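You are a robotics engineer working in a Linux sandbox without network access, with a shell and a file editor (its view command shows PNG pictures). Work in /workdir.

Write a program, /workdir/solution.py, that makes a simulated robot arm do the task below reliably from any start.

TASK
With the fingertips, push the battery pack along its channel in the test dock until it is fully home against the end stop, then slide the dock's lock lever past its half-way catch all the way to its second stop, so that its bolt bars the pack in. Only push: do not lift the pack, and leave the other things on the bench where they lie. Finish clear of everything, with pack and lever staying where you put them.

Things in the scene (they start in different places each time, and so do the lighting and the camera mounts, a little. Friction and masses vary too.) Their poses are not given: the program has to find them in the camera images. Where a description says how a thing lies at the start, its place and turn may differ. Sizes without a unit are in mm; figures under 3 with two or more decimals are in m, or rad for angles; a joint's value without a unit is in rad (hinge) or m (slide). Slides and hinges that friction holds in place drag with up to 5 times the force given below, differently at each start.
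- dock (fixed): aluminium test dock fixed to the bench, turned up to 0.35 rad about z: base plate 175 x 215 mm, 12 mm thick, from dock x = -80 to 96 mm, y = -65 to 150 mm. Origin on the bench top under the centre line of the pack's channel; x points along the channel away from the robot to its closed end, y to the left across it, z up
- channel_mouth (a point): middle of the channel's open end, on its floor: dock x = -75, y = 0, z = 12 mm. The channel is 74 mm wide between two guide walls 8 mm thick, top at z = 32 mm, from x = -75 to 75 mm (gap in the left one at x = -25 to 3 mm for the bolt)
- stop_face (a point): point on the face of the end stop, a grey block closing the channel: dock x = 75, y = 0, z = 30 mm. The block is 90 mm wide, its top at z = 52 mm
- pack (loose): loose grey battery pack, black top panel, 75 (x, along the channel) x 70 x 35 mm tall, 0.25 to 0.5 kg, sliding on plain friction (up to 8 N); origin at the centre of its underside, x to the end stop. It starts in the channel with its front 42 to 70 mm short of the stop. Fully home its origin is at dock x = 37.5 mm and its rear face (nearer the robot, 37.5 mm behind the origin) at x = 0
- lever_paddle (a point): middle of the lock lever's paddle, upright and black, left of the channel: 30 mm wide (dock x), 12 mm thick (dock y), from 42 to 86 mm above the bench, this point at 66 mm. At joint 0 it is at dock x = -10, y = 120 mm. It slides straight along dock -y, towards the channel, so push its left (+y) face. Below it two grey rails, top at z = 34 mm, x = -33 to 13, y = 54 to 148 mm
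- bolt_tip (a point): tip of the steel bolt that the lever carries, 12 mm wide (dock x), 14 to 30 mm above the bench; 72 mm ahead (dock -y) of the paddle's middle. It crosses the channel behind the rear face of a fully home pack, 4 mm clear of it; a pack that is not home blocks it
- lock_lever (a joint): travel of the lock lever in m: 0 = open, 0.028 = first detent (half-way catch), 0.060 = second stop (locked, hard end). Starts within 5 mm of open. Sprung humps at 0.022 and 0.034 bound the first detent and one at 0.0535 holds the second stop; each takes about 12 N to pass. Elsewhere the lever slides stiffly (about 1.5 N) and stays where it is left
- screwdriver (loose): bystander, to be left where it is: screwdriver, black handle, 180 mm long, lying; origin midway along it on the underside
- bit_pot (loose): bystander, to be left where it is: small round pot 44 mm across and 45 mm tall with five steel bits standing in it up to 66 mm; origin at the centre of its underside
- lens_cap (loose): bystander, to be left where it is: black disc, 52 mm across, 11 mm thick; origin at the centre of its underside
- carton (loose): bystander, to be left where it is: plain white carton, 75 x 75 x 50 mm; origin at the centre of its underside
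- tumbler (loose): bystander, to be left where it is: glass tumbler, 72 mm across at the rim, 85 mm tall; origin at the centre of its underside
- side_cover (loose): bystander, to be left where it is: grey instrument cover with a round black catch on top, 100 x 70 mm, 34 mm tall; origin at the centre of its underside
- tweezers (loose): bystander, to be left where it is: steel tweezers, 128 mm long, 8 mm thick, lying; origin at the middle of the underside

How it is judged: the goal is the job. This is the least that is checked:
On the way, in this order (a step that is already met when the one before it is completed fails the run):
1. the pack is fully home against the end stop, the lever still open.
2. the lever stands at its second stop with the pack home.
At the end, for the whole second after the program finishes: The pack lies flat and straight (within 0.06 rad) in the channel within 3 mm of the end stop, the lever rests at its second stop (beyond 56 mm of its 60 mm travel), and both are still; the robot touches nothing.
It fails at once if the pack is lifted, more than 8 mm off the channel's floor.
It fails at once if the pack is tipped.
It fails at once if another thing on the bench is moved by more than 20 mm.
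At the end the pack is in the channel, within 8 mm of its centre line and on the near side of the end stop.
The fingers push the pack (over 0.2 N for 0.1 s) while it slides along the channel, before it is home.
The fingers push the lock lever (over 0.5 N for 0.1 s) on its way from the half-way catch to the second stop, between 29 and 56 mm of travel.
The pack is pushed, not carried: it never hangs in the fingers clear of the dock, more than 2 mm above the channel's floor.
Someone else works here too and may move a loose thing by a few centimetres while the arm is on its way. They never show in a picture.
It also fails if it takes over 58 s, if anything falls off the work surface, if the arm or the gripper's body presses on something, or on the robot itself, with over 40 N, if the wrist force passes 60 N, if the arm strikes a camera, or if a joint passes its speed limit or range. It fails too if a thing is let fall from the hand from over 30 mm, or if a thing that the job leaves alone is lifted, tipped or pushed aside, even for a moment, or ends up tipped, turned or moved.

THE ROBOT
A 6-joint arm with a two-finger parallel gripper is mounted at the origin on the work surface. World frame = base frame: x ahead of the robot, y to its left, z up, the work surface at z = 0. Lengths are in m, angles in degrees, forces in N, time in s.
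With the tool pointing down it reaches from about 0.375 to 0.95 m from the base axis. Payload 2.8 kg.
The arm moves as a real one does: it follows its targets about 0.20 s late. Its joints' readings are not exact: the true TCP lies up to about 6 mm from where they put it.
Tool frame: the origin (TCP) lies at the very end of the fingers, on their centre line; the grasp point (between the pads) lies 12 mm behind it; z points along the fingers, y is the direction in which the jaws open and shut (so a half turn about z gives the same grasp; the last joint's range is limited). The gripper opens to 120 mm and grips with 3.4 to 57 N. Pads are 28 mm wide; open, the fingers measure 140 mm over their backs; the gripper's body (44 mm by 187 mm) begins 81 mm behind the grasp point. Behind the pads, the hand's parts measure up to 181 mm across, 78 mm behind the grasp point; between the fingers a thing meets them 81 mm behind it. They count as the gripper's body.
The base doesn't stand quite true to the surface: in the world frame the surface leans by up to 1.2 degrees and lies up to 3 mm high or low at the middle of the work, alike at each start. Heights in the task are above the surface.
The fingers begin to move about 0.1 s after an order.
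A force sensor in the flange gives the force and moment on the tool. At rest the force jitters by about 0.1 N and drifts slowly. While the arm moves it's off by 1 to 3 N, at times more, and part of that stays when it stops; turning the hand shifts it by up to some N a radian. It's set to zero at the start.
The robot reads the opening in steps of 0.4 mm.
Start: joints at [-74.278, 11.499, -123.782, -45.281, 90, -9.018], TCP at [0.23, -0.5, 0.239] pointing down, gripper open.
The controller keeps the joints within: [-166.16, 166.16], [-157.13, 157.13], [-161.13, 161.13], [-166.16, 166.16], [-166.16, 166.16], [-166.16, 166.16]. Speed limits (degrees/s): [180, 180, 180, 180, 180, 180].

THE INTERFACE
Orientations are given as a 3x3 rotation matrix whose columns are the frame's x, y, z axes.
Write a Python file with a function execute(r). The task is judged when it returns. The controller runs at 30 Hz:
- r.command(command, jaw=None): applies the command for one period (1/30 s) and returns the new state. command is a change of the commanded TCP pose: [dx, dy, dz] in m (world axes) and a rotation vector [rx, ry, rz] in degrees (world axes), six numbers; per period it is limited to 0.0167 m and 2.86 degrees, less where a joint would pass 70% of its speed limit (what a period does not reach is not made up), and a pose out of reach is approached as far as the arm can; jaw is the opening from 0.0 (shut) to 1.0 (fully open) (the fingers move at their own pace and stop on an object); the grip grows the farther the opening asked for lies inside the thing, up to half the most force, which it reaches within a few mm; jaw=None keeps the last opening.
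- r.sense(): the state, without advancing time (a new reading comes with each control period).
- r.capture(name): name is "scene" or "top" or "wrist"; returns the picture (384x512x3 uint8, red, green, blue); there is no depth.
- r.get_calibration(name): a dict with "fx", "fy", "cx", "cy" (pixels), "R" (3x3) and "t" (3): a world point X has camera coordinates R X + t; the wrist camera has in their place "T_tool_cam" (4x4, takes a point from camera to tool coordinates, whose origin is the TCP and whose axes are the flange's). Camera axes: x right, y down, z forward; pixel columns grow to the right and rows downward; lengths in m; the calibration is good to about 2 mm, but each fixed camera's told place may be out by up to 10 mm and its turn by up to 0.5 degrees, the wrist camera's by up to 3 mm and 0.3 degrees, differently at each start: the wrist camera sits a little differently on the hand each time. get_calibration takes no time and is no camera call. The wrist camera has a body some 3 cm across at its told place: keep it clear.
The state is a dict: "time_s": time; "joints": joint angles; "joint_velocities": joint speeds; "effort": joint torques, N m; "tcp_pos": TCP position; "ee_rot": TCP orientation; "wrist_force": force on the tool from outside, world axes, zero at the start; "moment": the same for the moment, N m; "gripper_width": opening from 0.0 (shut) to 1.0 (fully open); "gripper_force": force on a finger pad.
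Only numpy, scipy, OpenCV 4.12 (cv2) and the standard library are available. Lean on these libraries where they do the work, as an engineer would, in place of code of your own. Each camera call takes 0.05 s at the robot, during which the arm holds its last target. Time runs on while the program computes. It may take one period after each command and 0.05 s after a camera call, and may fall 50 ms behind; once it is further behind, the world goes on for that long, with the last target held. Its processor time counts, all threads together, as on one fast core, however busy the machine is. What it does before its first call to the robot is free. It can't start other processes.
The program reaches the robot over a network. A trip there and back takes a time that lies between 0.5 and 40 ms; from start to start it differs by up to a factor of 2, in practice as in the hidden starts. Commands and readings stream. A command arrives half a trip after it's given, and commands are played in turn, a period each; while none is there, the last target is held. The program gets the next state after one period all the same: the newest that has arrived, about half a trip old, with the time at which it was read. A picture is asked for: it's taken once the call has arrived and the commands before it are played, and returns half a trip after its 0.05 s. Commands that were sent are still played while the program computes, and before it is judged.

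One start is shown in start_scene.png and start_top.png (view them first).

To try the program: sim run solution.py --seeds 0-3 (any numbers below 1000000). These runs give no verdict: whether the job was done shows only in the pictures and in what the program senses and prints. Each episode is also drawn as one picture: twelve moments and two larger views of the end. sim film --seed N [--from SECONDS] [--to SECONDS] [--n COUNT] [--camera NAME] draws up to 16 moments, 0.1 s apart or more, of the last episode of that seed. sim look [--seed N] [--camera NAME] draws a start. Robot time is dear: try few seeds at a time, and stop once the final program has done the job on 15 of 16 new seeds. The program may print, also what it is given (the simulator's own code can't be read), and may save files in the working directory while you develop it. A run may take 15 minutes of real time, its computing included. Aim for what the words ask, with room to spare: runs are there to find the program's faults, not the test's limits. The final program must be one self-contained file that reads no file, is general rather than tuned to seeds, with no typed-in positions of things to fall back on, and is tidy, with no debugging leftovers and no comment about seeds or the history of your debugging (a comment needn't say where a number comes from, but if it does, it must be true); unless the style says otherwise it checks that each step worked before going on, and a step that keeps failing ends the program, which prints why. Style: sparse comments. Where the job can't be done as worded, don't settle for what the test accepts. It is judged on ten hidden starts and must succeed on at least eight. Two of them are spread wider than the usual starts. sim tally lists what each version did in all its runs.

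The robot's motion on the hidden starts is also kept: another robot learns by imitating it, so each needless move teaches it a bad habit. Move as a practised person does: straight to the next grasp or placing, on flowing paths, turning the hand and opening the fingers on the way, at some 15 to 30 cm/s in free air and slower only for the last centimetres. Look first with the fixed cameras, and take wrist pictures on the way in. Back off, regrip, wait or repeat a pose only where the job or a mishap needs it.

View /workdir/start_scene.png

View /workdir/start_top.png

```bash
cd /workdir; ls -la; sim --help; sim run --help; sim look --help; sim film --help; nproc; python3 -c "import cv2,scipy;print(cv2.__version__,scipy.__version__)"
```

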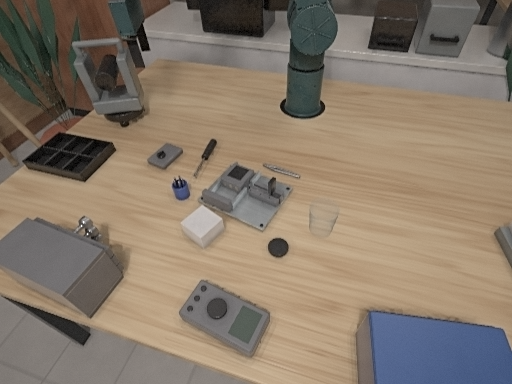

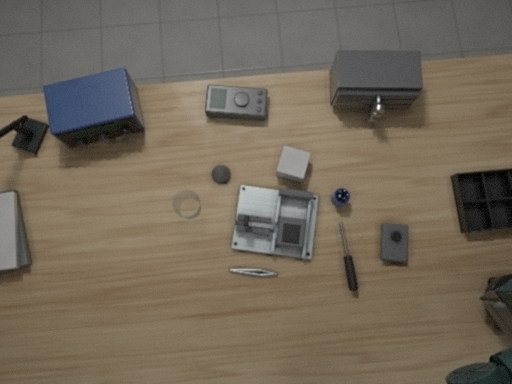

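```text
total 516
drwxr-xr-x  3 agent agent   4096 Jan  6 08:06 .
drwxr-xr-x 23 root  root    4096 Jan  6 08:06 ..
drwxr-xr-x  2 agent agent   4096 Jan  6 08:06 pics
-rw-r--r--  1 agent agent 263932 Jan  1  1970 start_scene.png
-rw-r--r--  1 agent agent 248929 Jan  1  1970 start_top.png
usage: sim [-h] {run,look,film,tally} ...

positional arguments:
  {run,look,film,tally}

options:
  -h, --help            show this help message and exit
usage: sim run [-h] [--seeds SEEDS] [--film] program

positional arguments:
  program

options:
  -h, --help     show this help message and exit
  --seeds SEEDS
  --film
usage: sim look [-h] [--seed SEED] [--camera CAMERA]

options:
  -h, --help       show this help message and exit
  --seed SEED
  --camera CAMERA
usage: sim film [-h] [--seed SEED] [--from START] [--to STOP] [--n N]
                [--camera CAMERA]

options:
  -h, --help       show this help message and exit
  --seed SEED
  --from START
  --to STOP
  --n N
  --camera CAMERA
4
4.12.0 1.16.1
```

```bash
cd /workdir; mkdir -p d; cat > probe.py <<'E'
import numpy as np, cv2, pickle, time
def execute(r):
    s=r.sense(); print(s)
    out={}
    for n in ("scene","top","wrist"):
        out[n]=(r.capture(n),r.get_calibration(n)); print(n,out[n][1])
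    out['s']=s
    pickle.dump(out,open('d/p_%d.pkl'%int(time.time()*1000),'wb'))
E
sim run probe.py --seeds 0; sim look --seed 0 --camera wrist; ls -la d pics
```

```bash
cd /workdir; python3 -c "
import cv2
a=cv2.imread('start_top.png')[160:290,200:350];b=cv2.imread('start_scene.png')[130:260,175:325]
cv2.imwrite('z.png',cv2.resize(cv2.hconcat([a,b]),None,fx=5,fy=5,interpolation=cv2.INTER_CUBIC))"
```

View /workdir/z.png

```text
seed 0: ran (1.5 s)
  peaks (forces smoothed over 0.04 s; joint_speed as a share of its limit): {'wrist_N': 1.07, 'joint_speed': 0.01}
  printed:
    {'time_s': 0.0, 'joints': array([ -74.27820612,   11.78184753, -124.17084954,  -45.00551295,
             89.99901625,   -9.02084116]), 'joint_velocities': array([ 0.01030734,  0.80212435, -1.50263991,  0.89436506, -0.24417785,
            0.01637778]), 'effort': array([-7.28295288e-02, -2.29019907e+01,  1.53992222e+01, -3.80962303e+00,
            1.23694093e-02,  2.09875466e-03]), 'tcp_pos': array([ 0.22881791, -0.49464272,  0.23179383]), 'ee_rot': array([[ 0.41850642, -0.90820271, -0.0044958 ],
           [-0.90806704, -0.41852265,  0.01590764],
           [-0.01632896, -0.00257496, -0.99986336]]), 'wrist_force': array([0., 0., 0.]), 'moment': array([-4.75420733e-05, -6.68932160e-04,  4.04644020e-04]), 'gripper_force': 0.0, 'gripper_width': 0.9997834776815455}
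    scene {'fx': 298.83218518672186, 'fy': 298.83218518672186, 'cx': 264.55364912126646, 'cy': 193.10389846302627, 'R': array([[-0.36219393,  0.93187837,  0.02045166],
           [ 0.70545563,  0.28839885, -0.64742448],
           [-0.6092191 , -0.22006547, -0.76185516]]), 't': array([ 0.19776861, -0.35481077,  1.17730242])}
    top {'fx': 447.710867582244, 'fy': 447.710867582244, 'cx': 253.58897896984442, 'cy': 195.6569991319546, 'R': array([[-0.02795801, -0.99953632, -0.01206218],
           [-0.97763914,  0.02985754, -0.20815917],
           [ 0.20842279,  0.00597274, -0.97802059]]), 't': array([0.00521756, 0.57691696, 1.08884143])}
    wrist {'fx': 375.88699890744107, 'fy': 375.88699890744107, 'cx': 257.712656004136, 'cy': 192.21910036295444, 'T_tool_cam': array([[-7.46398680e-04, -9.61160773e-01, -2.75988065e-01,
             7.81017196e-02],
           [ 9.99999624e-01, -5.95770516e-04, -6.29618350e-04,
            -2.06502434e-03],
           [ 4.40738908e-04, -2.75988431e-01,  9.61160856e-01,
            -1.62188414e-01],
           [ 0.00000000e+00,  0.00000000e+00,  0.00000000e+00,
             1.00000000e+00]])}
1 run
picture: /workdir/pics/look_1.png
d:
total 1740
drwxr-xr-x 2 agent agent    4096 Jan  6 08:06 .
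drwxr-xr-x 4 agent agent    4096 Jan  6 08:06 ..
-rw-r--r-- 1 agent agent 1771114 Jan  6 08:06 p_1799222819890.pkl

pics:
total 280
drwxr-xr-x 2 agent agent   4096 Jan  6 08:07 .
drwxr-xr-x 4 agent agent   4096 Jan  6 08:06 ..
-rw-r--r-- 1 agent agent 276525 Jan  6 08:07 look_1.png
```

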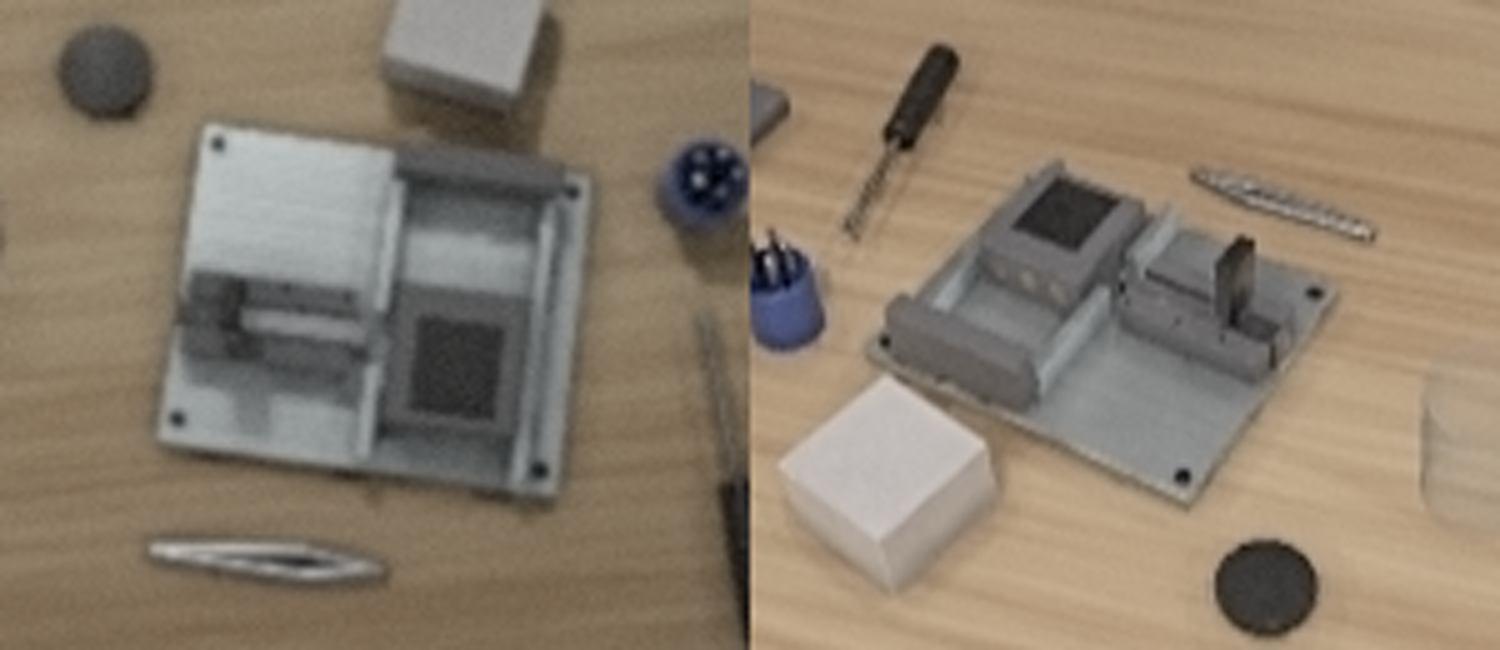

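```bash
cd /workdir; for s in 1 2 3 4 5 6 7 8; do for c in top scene; do p=$(sim look --seed $s --camera $c | awk '{print $2}'); cp $p d/look_${c}_$s.png; done; done; python3 -c "
import cv2
print(cv2.imread('d/look_top_1.png').shape)
for c in ('top','scene'):
  I=[cv2.resize(cv2.imread(f'd/look_{c}_{s}.png'),(512,384)) for s in range(1,9)]
  cv2.imwrite(f'z_{c}.png',cv2.vconcat([cv2.hconcat(I[:4]),cv2.hconcat(I[4:])]))"
```

View /workdir/z_top.png

View /workdir/z_scene.png

View /workdir/pics/look_1.png

```text
(384, 512, 3)
```

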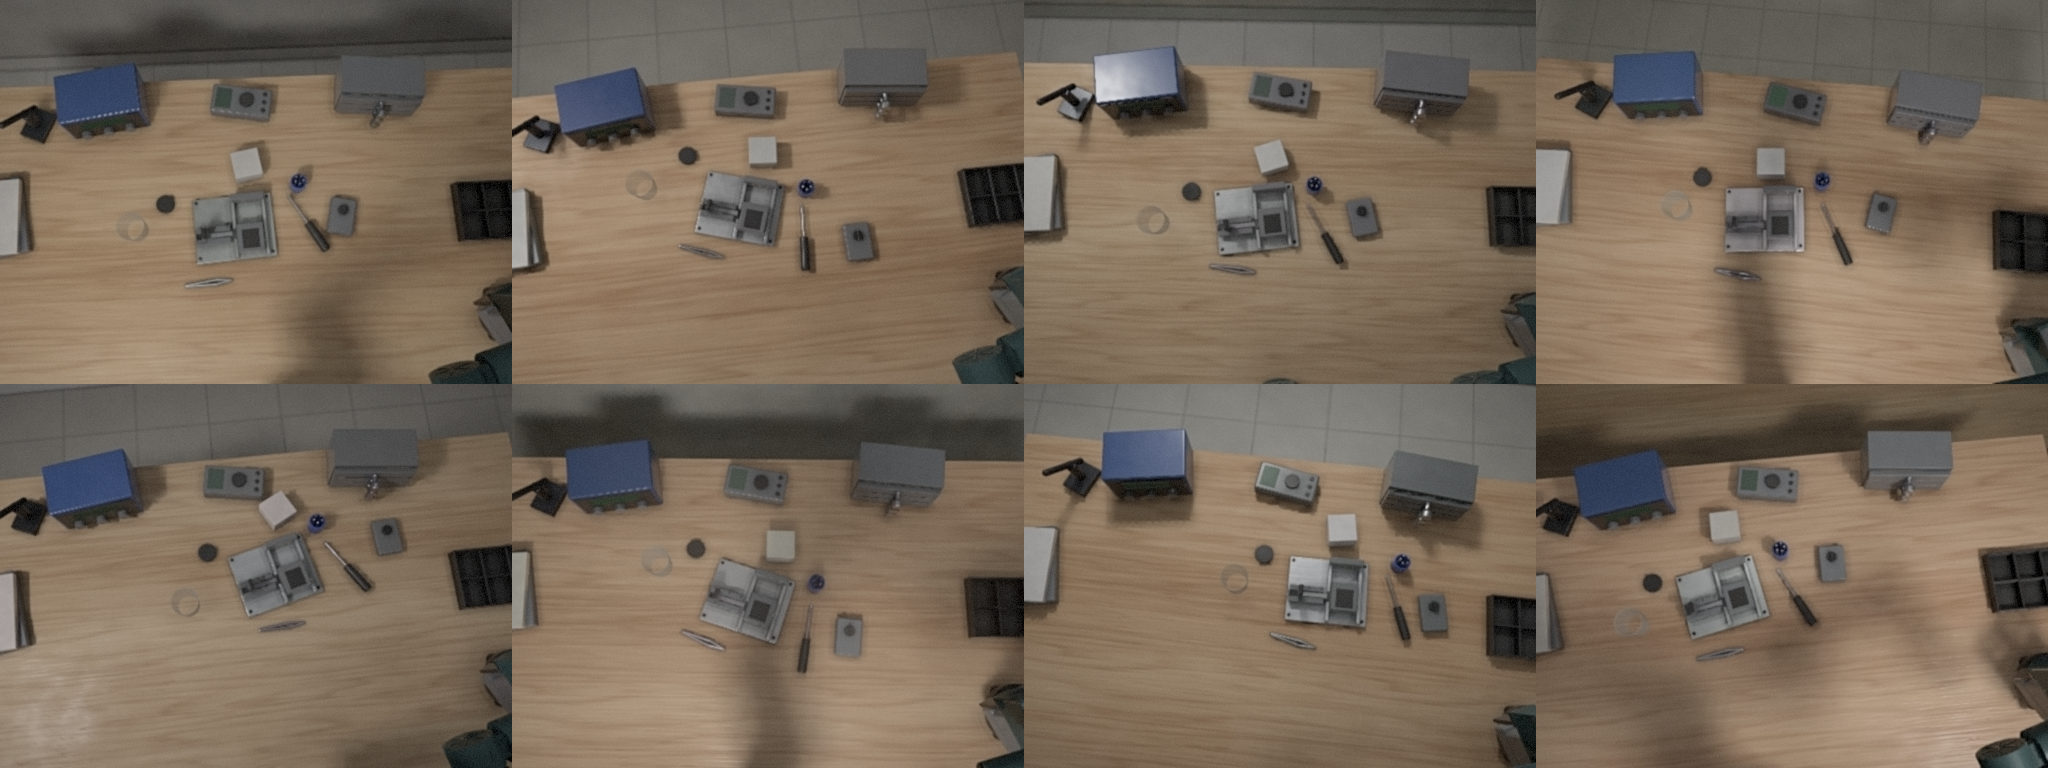

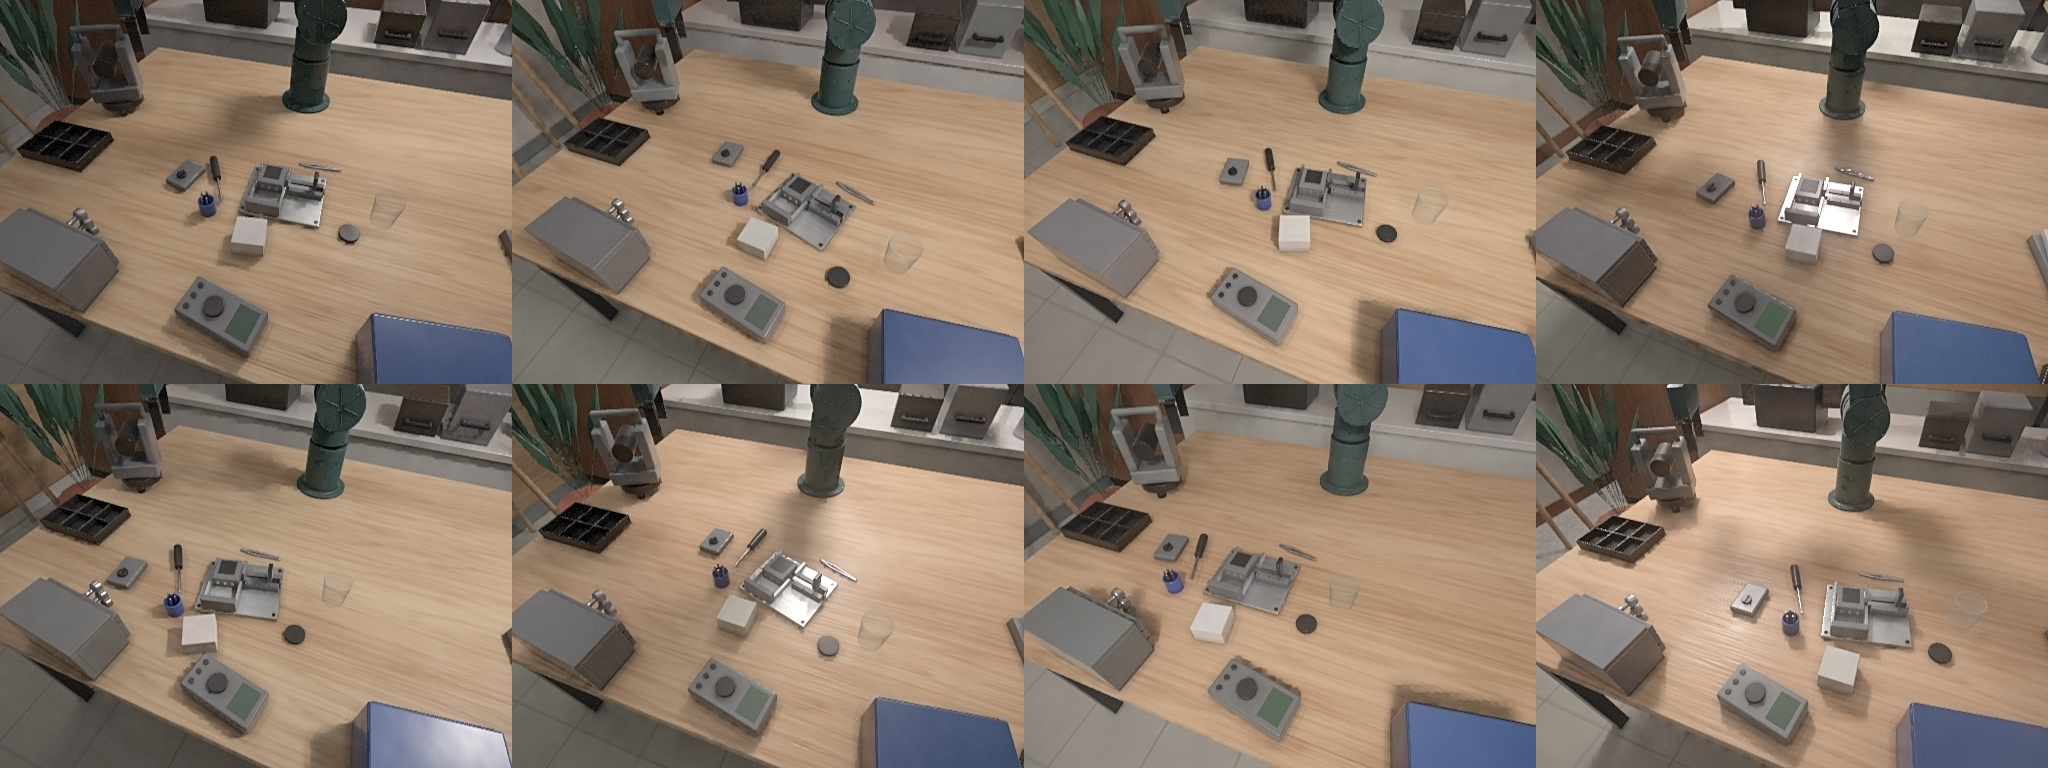

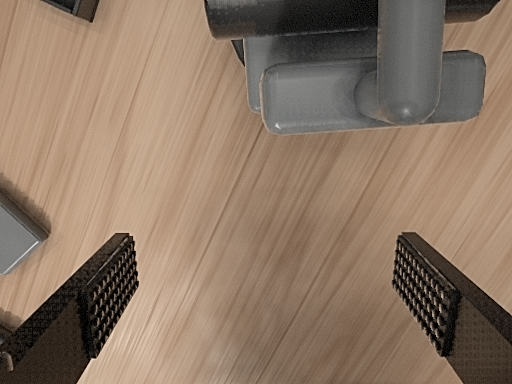

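```bash
cd /workdir; cat > co.py <<'E'
import numpy as np, cv2, pickle, glob, time
from scipy.spatial.transform import Rotation as Rot
def rz(a): return Rot.from_rotvec([0,0,a]).as_matrix()
def proj(c,X):
    q=X@c['R'].T+c['t']
    return np.stack([c['fx']*q[...,0]/q[...,2]+c['cx'],c['fy']*q[...,1]/q[...,2]+c['cy']],-1)
def rect(img,c,xs,ys,z,R=np.eye(3),t=np.zeros(3)):
    X,Y=np.meshgrid(xs,ys,indexing='ij')
    uv=proj(c,np.stack([X,Y,np.full_like(X,z)],-1)@R.T+t).astype(np.float32)
    return cv2.remap(img,uv,None,cv2.INTER_LINEAR,borderMode=cv2.BORDER_REPLICATE)
def coarse(img,c):
    st=.004
    xs=np.arange(.2,.95,st);ys=np.arange(-.5,.5,st)
    v=rect(cv2.GaussianBlur(img,(0,0),.8),c,xs,ys,.012).astype(np.float32)
    warm=(v[...,0]-v[...,2])/(v[...,0]+v[...,2]+10)
    grey=np.clip(2*(1-warm/np.median(warm))-.3,0,1).astype(np.float32)
    n=42;g=np.arange(-n,n+1)*st;X,Y=np.meshgrid(g,g,indexing='ij')
    best=[]
    for a in np.arange(-.7,.71,.035):
        u=np.cos(a)*X+np.sin(a)*Y;w=-np.sin(a)*X+np.cos(a)*Y
        d=np.maximum(abs(u)-.088,abs(w)-.1075)
        i=d<0;o=(d>0)&(d<.02); e=i&(d>-.02)
        k=(.5*i/i.sum()+.5*e/e.sum()-o/o.sum()).astype(np.float32)
        _,s,_,l=cv2.minMaxLoc(cv2.matchTemplate(grey,k,cv2.TM_CCORR))
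        best.append((s,a,xs[l[1]+n],ys[l[0]+n]))
    s,a,x,y=max(best)
    return s,a,np.array([x,y,0])-rz(a)@[.008,.0425,0]
if __name__=='__main__':
    d=pickle.load(open(sorted(glob.glob('d/p_*'))[0],'rb'));c=d['top'][1]
    for n in('top','scene'):print(-d[n][1]['R'].T@d[n][1]['t'])
    O=[]
    for im in [d['top'][0]]+[cv2.imread(f'd/look_top_{s}.png')[...,::-1].copy() for s in range(1,9)]:
        t=time.time();s,a,p=coarse(im,c);print(s,a,p,time.time()-t)
        O.append(rect(im,c,np.arange(.12,-.12,-.0007),np.arange(.18,-.1,-.0007),.012,rz(a),p))
    cv2.imwrite('z.png',cv2.vconcat([cv2.hconcat(O[i:i+3]) for i in(0,3,6)])[...,::-1])
E
python3 co.py
```

View /workdir/z.png

```text
[ 0.3372231  -0.01851355  1.18506282]
[1.03916896 0.17711434 0.66317605]
0.8883650898933411 -0.34999999999999964 [ 0.55391186 -0.05718016  0.        ] 0.02411365509033203
0.8973242044448853 0.10500000000000076 [0.50049836 0.00089561 0.        ] 0.017380714416503906
0.8959052562713623 -0.20999999999999952 [0.53931621 0.02010137 0.        ] 0.017195940017700195
0.8919012546539307 0.07000000000000073 [0.52299216 0.00504454 0.        ] 0.017277240753173828
0.907015323638916 6.661338147750939e-16 [0.52   0.0135 0.    ] 0.01753401756286621
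0.9031801223754883 0.31500000000000106 [ 0.60956083 -0.11088738  0.        ] 0.017189979553222656
0.8940149545669556 -0.34999999999999964 [0.51391186 0.00281984 0.        ] 0.01743340492248535
0.8877711296081543 -0.10499999999999943 [ 0.54358975 -0.18142748  0.        ] 0.018085479736328125
0.887694239616394 0.2800000000000009 [0.55205667 0.1289443  0.        ] 0.01755690574645996
```

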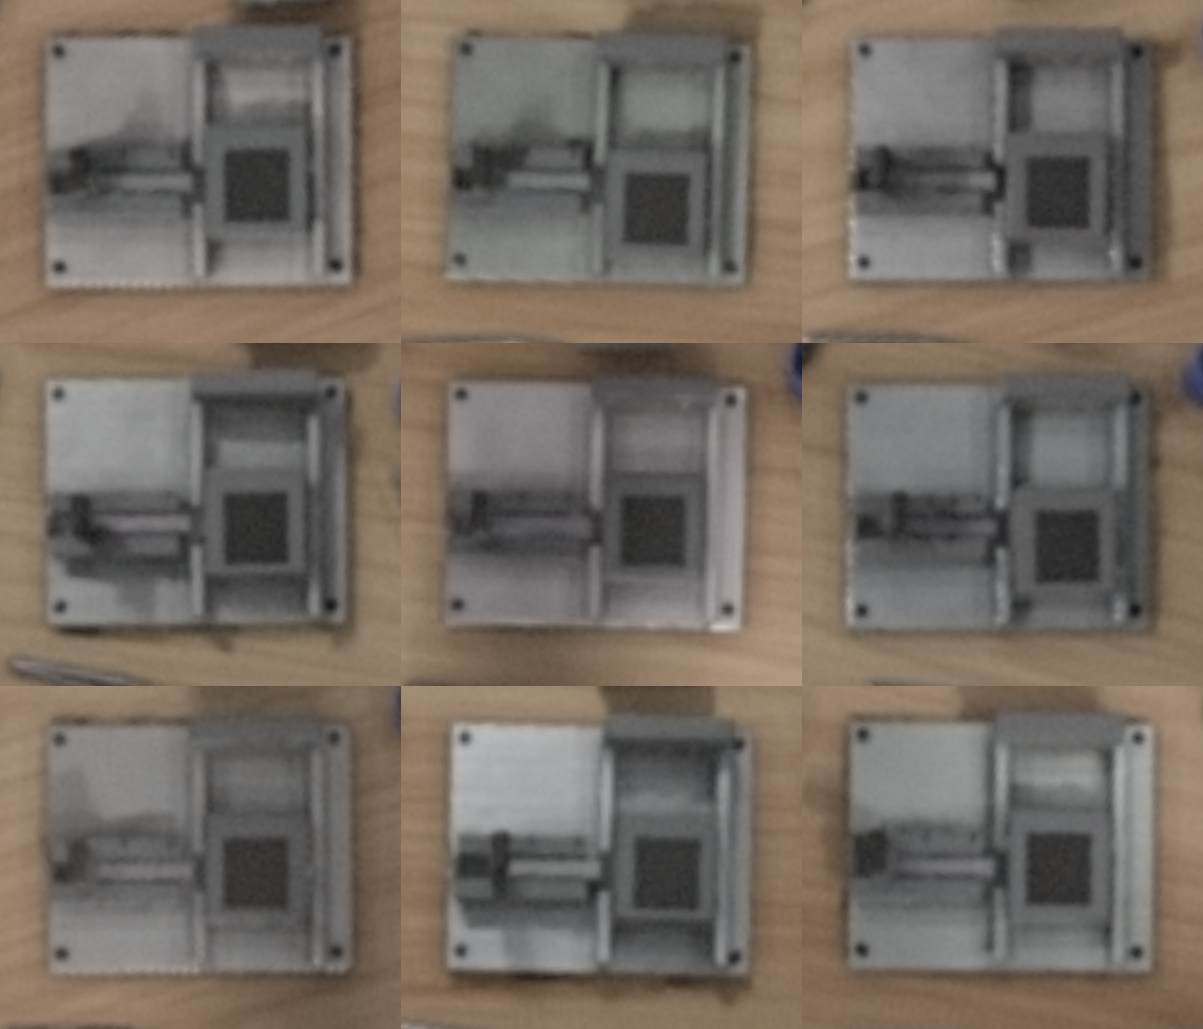

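```bash
cd /workdir; (sed '/^if __name__/,$d' co.py; cat <<'E'
def execute(r):
    s=r.sense(); top=r.capture('top');c=r.get_calibration('top')
    _,a,p=coarse(top,c);D=rz(a)
    cp=s['tcp_pos'].copy();cR=s['ee_rot'].copy();log=[];pics=[]
    def snap(tag):
        s0=r.sense();im=r.capture('wrist');s1=r.sense();pics.append((tag,im,s0,s1,len(log)))
    def go(P,R,T,shots=()):
        nonlocal cp,cR
        p0=cp.copy();R0=cR.copy();w=Rot.from_matrix(R@R0.T).as_rotvec();n=int(T*30)
        for i in range(1,n+1):
            u=i/n;u=u*u*(3-2*u)
            q=p0+(P-p0)*u;Q=Rot.from_rotvec(w*u).as_matrix()@R0
            s=r.command(np.r_[q-cp,Rot.from_matrix(Q@cR.T).as_rotvec(degrees=True)],jaw=0.);cp=q;cR=Q;log.append((q,Q,s))
            if i in shots:snap('m')
    def tool(t): return D@Rot.from_rotvec([0,-np.radians(t),0]).as_matrix()@np.diag([1.,-1,-1])
    go(p+D@[-.09,-.06,.19],tool(12),2.6,(55,62,69));go(cp,cR,.7);snap('s')
    for P,t in(((-.09,0,.15),12),((-.03,.12,.17),0),((-.01,.05,.14),12)):
        go(p+D@P,tool(t),1.,(15,));go(cp,cR,.7);snap('s')
    pickle.dump(dict(top=(top,c),scene=(r.capture('scene'),r.get_calibration('scene')),w=r.get_calibration('wrist'),pics=pics,log=log,a=a,p=p),open('d/q_%d.pkl'%int(time.time()*1000),'wb'))
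E
) > probe2.py; sim run probe2.py --seeds 1; python3 -c "
import pickle,glob,cv2
d=pickle.load(open(sorted(glob.glob('d/q_*'))[-1],'rb'))
I=[p[1] for p in d['pics']]+[d['scene'][0]]*2
cv2.imwrite('z.png',cv2.vconcat([cv2.hconcat(I[i:i+4]) for i in(0,4,8)])[...,::-1])
for p in d['pics']:print(p[0],p[2]['time_s'],p[3]['time_s'],d['log'][p[4]][2]['time_s'] if p[4]<len(d['log']) else 0,p[3]['joints'].round(1))
import numpy as np
np.set_printoptions(precision=4,suppress=True,linewidth=170)
for q,Q,s in d['log'][::4]:print(round(s['time_s'],3),q,s['tcp_pos']-q,s['wrist_force'].round(1),round(s['gripper_width'],3))
"
```

View /workdir/z.png

```text
seed 1: ran (10.52 s)
  peaks (forces smoothed over 0.04 s; joint_speed as a share of its limit): {'wrist_N': 1.98, 'joint_speed': 0.34}
seed 1 drawn, picture: /workdir/pics/film_2_1.png
1 run
m 1.8917 1.9583 1.9917 [ -42.6   -2.3 -155.4  -71.4   95.5  -26.5]
m 2.1917 2.2667 2.3 [-3.450e+01  1.000e-01 -1.573e+02 -7.750e+01  9.580e+01 -2.670e+01]
m 2.5 2.5667 2.6 [ -28.3    3.  -157.9  -82.2   95.8  -26.7]
s 3.5667 3.6333 3.6667 [ -22.8    6.8 -158.   -86.4   95.7  -26.2]
m 4.1333 4.2 4.2333 [ -20.    11.3 -159.1  -92.4   95.1  -23.4]
s 5.4 5.475 5.5083 [ -13.4   23.  -160.9 -106.3   93.7  -17. ]
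m 5.975 6.0417 6.075 [  -6.4   16.8 -155.8  -91.2   91.6  -10.2]
s 7.2417 7.3083 7.3417 [   6.1   11.9 -140.5  -63.3   89.8    2.1]
m 7.8083 7.875 7.9083 [   3.7   14.9 -142.9  -73.    89.8   -0.5]
s 9.075 9.15 0 [  -3.3   26.9 -148.1  -97.8   91.5   -7.1]
0.092 [ 0.2289 -0.4944  0.2318] [ 0.0001 -0.0007  0.0007] [ 0.1 -0.3  1.1] 1.0
0.225 [ 0.2309 -0.4893  0.2313] [-0.002  -0.0055  0.0007] [ 0.1 -0.1  0.2] 0.947
0.358 [ 0.2352 -0.4781  0.2302] [-0.0063 -0.0165  0.0024] [-0.2 -0.3 -0.7] 0.663
0.492 [ 0.2416 -0.4613  0.2287] [-0.0087 -0.0269  0.0065] [-0.2 -0.5  0.7] 0.349
0.625 [ 0.2498 -0.4399  0.2267] [-0.0108 -0.0345  0.0085] [0.3 0.3 0.9] 0.056
0.758 [ 0.2596 -0.4144  0.2243] [-0.0129 -0.0413  0.0097] [ 0.2  0.5 -0.9] 0.003
0.892 [ 0.2706 -0.3857  0.2217] [-0.015  -0.0471  0.0104] [ 0.6 -0.2  0.8] 0.003
1.025 [ 0.2827 -0.3544  0.2187] [-0.0165 -0.0518  0.0111] [-0.   0.2  0.9] 0.003
1.158 [ 0.2954 -0.3213  0.2157] [-0.0177 -0.0553  0.0116] [-0.3 -0.2 -0.1] 0.003
1.292 [ 0.3085 -0.2871  0.2125] [-0.0184 -0.0577  0.012 ] [0.5 1.  2.3] 0.003
1.425 [ 0.3217 -0.2526  0.2093] [-0.0187 -0.059   0.0123] [2.6 2.2 0.3] 0.003
1.558 [ 0.3349 -0.2184  0.2061] [-0.0185 -0.0591  0.0124] [0.6 1.7 1.2] 0.003
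1.692 [ 0.3476 -0.1853  0.203 ] [-0.018  -0.0581  0.0124] [0.9 1.7 1.1] 0.003
1.825 [ 0.3596 -0.154   0.2001] [-0.017  -0.056   0.0125] [1.2 2.8 1.7] 0.003
2.025 [ 0.3706 -0.1253  0.1975] [-0.0097 -0.0388  0.0136] [1.7 3.8 0.7] 0.003
2.158 [ 0.3804 -0.0999  0.1951] [-0.0113 -0.0437  0.0146] [1.  2.8 0.4] 0.003
2.367 [ 0.3886 -0.0784  0.1931] [-0.0071 -0.0314  0.013 ] [1.1 3.1 0.8] 0.003
2.5 [ 0.395  -0.0617  0.1915] [-0.007  -0.0324  0.0137] [0.8 3.3 0.9] 0.003
2.7 [ 0.3994 -0.0504  0.1905] [-0.0031 -0.0215  0.012 ] [0.5 3.2 1.7] 0.003
2.833 [ 0.4013 -0.0453  0.19  ] [-0.0018 -0.0159  0.0098] [0.6 3.7 1.3] 0.003
2.967 [ 0.4014 -0.0451  0.19  ] [ 0.0002 -0.0083  0.0077] [0.3 3.6 1.5] 0.003
3.1 [ 0.4014 -0.0451  0.19  ] [ 0.0009 -0.0056  0.0069] [0.1 3.7 1.3] 0.003
3.233 [ 0.4014 -0.0451  0.19  ] [ 0.0011 -0.005   0.0067] [1.1 3.5 1.1] 0.003
3.367 [ 0.4014 -0.0451  0.19  ] [ 0.0011 -0.0049  0.0067] [0.5 3.6 1.4] 0.003
3.5 [ 0.4014 -0.0451  0.19  ] [ 0.0011 -0.0048  0.0066] [0.7 3.8 1.1] 0.003
3.7 [ 0.4014 -0.0443  0.1895] [ 0.0011 -0.0055  0.0071] [0.8 3.6 1. ] 0.003
3.833 [ 0.401  -0.0389  0.1858] [ 0.0019 -0.0107  0.0108] [0.4 3.8 0.5] 0.003
3.967 [ 0.4003 -0.0296  0.1796] [ 0.0038 -0.0173  0.0158] [0.7 3.  1. ] 0.003
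4.1 [ 0.3995 -0.0182  0.172 ] [ 0.0034 -0.0211  0.0179] [0.6 3.4 0.7] 0.003
4.3 [ 0.3987 -0.0063  0.1641] [ 0.0028 -0.0187  0.0155] [0.7 3.5 0.8] 0.003
4.433 [0.3979 0.0043 0.157 ] [ 0.0038 -0.021   0.0177] [0.9 2.9 1.4] 0.003
4.567 [0.3974 0.0118 0.1519] [ 0.0036 -0.0185  0.0158] [1.6 3.5 1.3] 0.003
4.7 [0.3972 0.0147 0.15  ] [ 0.0031 -0.0126  0.0115] [0.8 3.  0.7] 0.003
4.833 [0.3972 0.0147 0.15  ] [ 0.0023 -0.0072  0.0078] [1.  3.6 1.8] 0.003
4.967 [0.3972 0.0147 0.15  ] [ 0.0019 -0.0055  0.0071] [0.7 2.6 1. ] 0.003
5.1 [0.3972 0.0147 0.15  ] [ 0.0018 -0.0052  0.0071] [0.9 3.5 1.1] 0.003
5.233 [0.3972 0.0147 0.15  ] [ 0.0016 -0.0051  0.007 ] [1.  3.8 1.9] 0.003
5.367 [0.3972 0.0147 0.15  ] [ 0.0015 -0.005   0.0069] [1.  3.7 2.1] 0.003
5.575 [0.3987 0.0182 0.1506] [-0.     -0.0084  0.0062] [0.8 3.2 1.9] 0.003
5.708 [0.4043 0.0318 0.1528] [-0.0069 -0.0199  0.0027] [1.1 2.3 0.3] 0.003
5.842 [0.4129 0.0525 0.1561] [-0.0146 -0.0312 -0.0018] [0.5 2.7 1.3] 0.003
5.975 [0.4229 0.0767 0.16  ] [-0.0176 -0.0393 -0.0036] [-1.1  2.6  0.6] 0.003
6.175 [0.433  0.1009 0.1639] [-0.0151 -0.0354 -0.0024] [0.6 2.9 1.2] 0.003
6.308 [0.4416 0.1216 0.1672] [-0.017  -0.0375 -0.0041] [1.2 2.7 0.3] 0.003
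6.442 [0.4472 0.1352 0.1694] [-0.0137 -0.0307 -0.0029] [2.  3.9 1.1] 0.003
6.575 [0.4487 0.1387 0.17  ] [-0.0083 -0.0175 -0.0007] [1.  4.2 0.9] 0.003
6.708 [0.4487 0.1387 0.17  ] [-0.0049 -0.0087  0.0007] [0.2 3.3 1. ] 0.003
6.842 [0.4487 0.1387 0.17  ] [-0.002  -0.0061  0.0032] [ 1.1  4.2 -0.4] 0.003
6.975 [0.4487 0.1387 0.17  ] [-0.0003 -0.0054  0.005 ] [1.5 3.8 0.7] 0.003
7.108 [0.4487 0.1387 0.17  ] [ 0.0005 -0.0052  0.0059] [1.1 3.6 0.5] 0.003
7.242 [0.4487 0.1387 0.17  ] [ 0.001  -0.005   0.0064] [1.  3.2 0. ] 0.003
7.442 [0.4499 0.1353 0.1685] [ 0.     -0.0016  0.0081] [0.4 3.  0.7] 0.003
7.575 [0.453  0.1266 0.1647] [-0.0018  0.0072  0.013 ] [ 0.   3.7 -0.5] 0.003
7.708 [0.4574 0.1146 0.1594] [-0.0008  0.0144  0.0191] [1.3 4.4 1. ] 0.003
7.908 [0.4623 0.101  0.1535] [0.0003 0.0114 0.0175] [0.6 3.5 1.4] 0.003
8.042 [0.4671 0.088  0.1478] [-0.001   0.0146  0.019 ] [0.2 4.  1.4] 0.003
8.175 [0.4709 0.0773 0.1431] [-0.0003  0.0142  0.0189] [1.  3.8 1.7] 0.003
8.308 [0.4732 0.0711 0.1404] [0.0013 0.0091 0.0161] [0.4 4.2 1.1] 0.003
8.442 [0.4735 0.0702 0.14  ] [0.0037 0.0015 0.0123] [0.5 3.9 0.6] 0.003
8.575 [0.4735 0.0702 0.14  ] [ 0.0047 -0.0022  0.0105] [0.8 3.5 1. ] 0.003
8.708 [0.4735 0.0702 0.14  ] [ 0.0033 -0.0037  0.0088] [0.7 3.5 1.3] 0.003
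8.842 [0.4735 0.0702 0.14  ] [ 0.0024 -0.0044  0.0079] [0.8 3.7 1.9] 0.003
8.975 [0.4735 0.0702 0.14  ] [ 0.0019 -0.0047  0.0073] [0.3 4.1 1.1] 0.003
```

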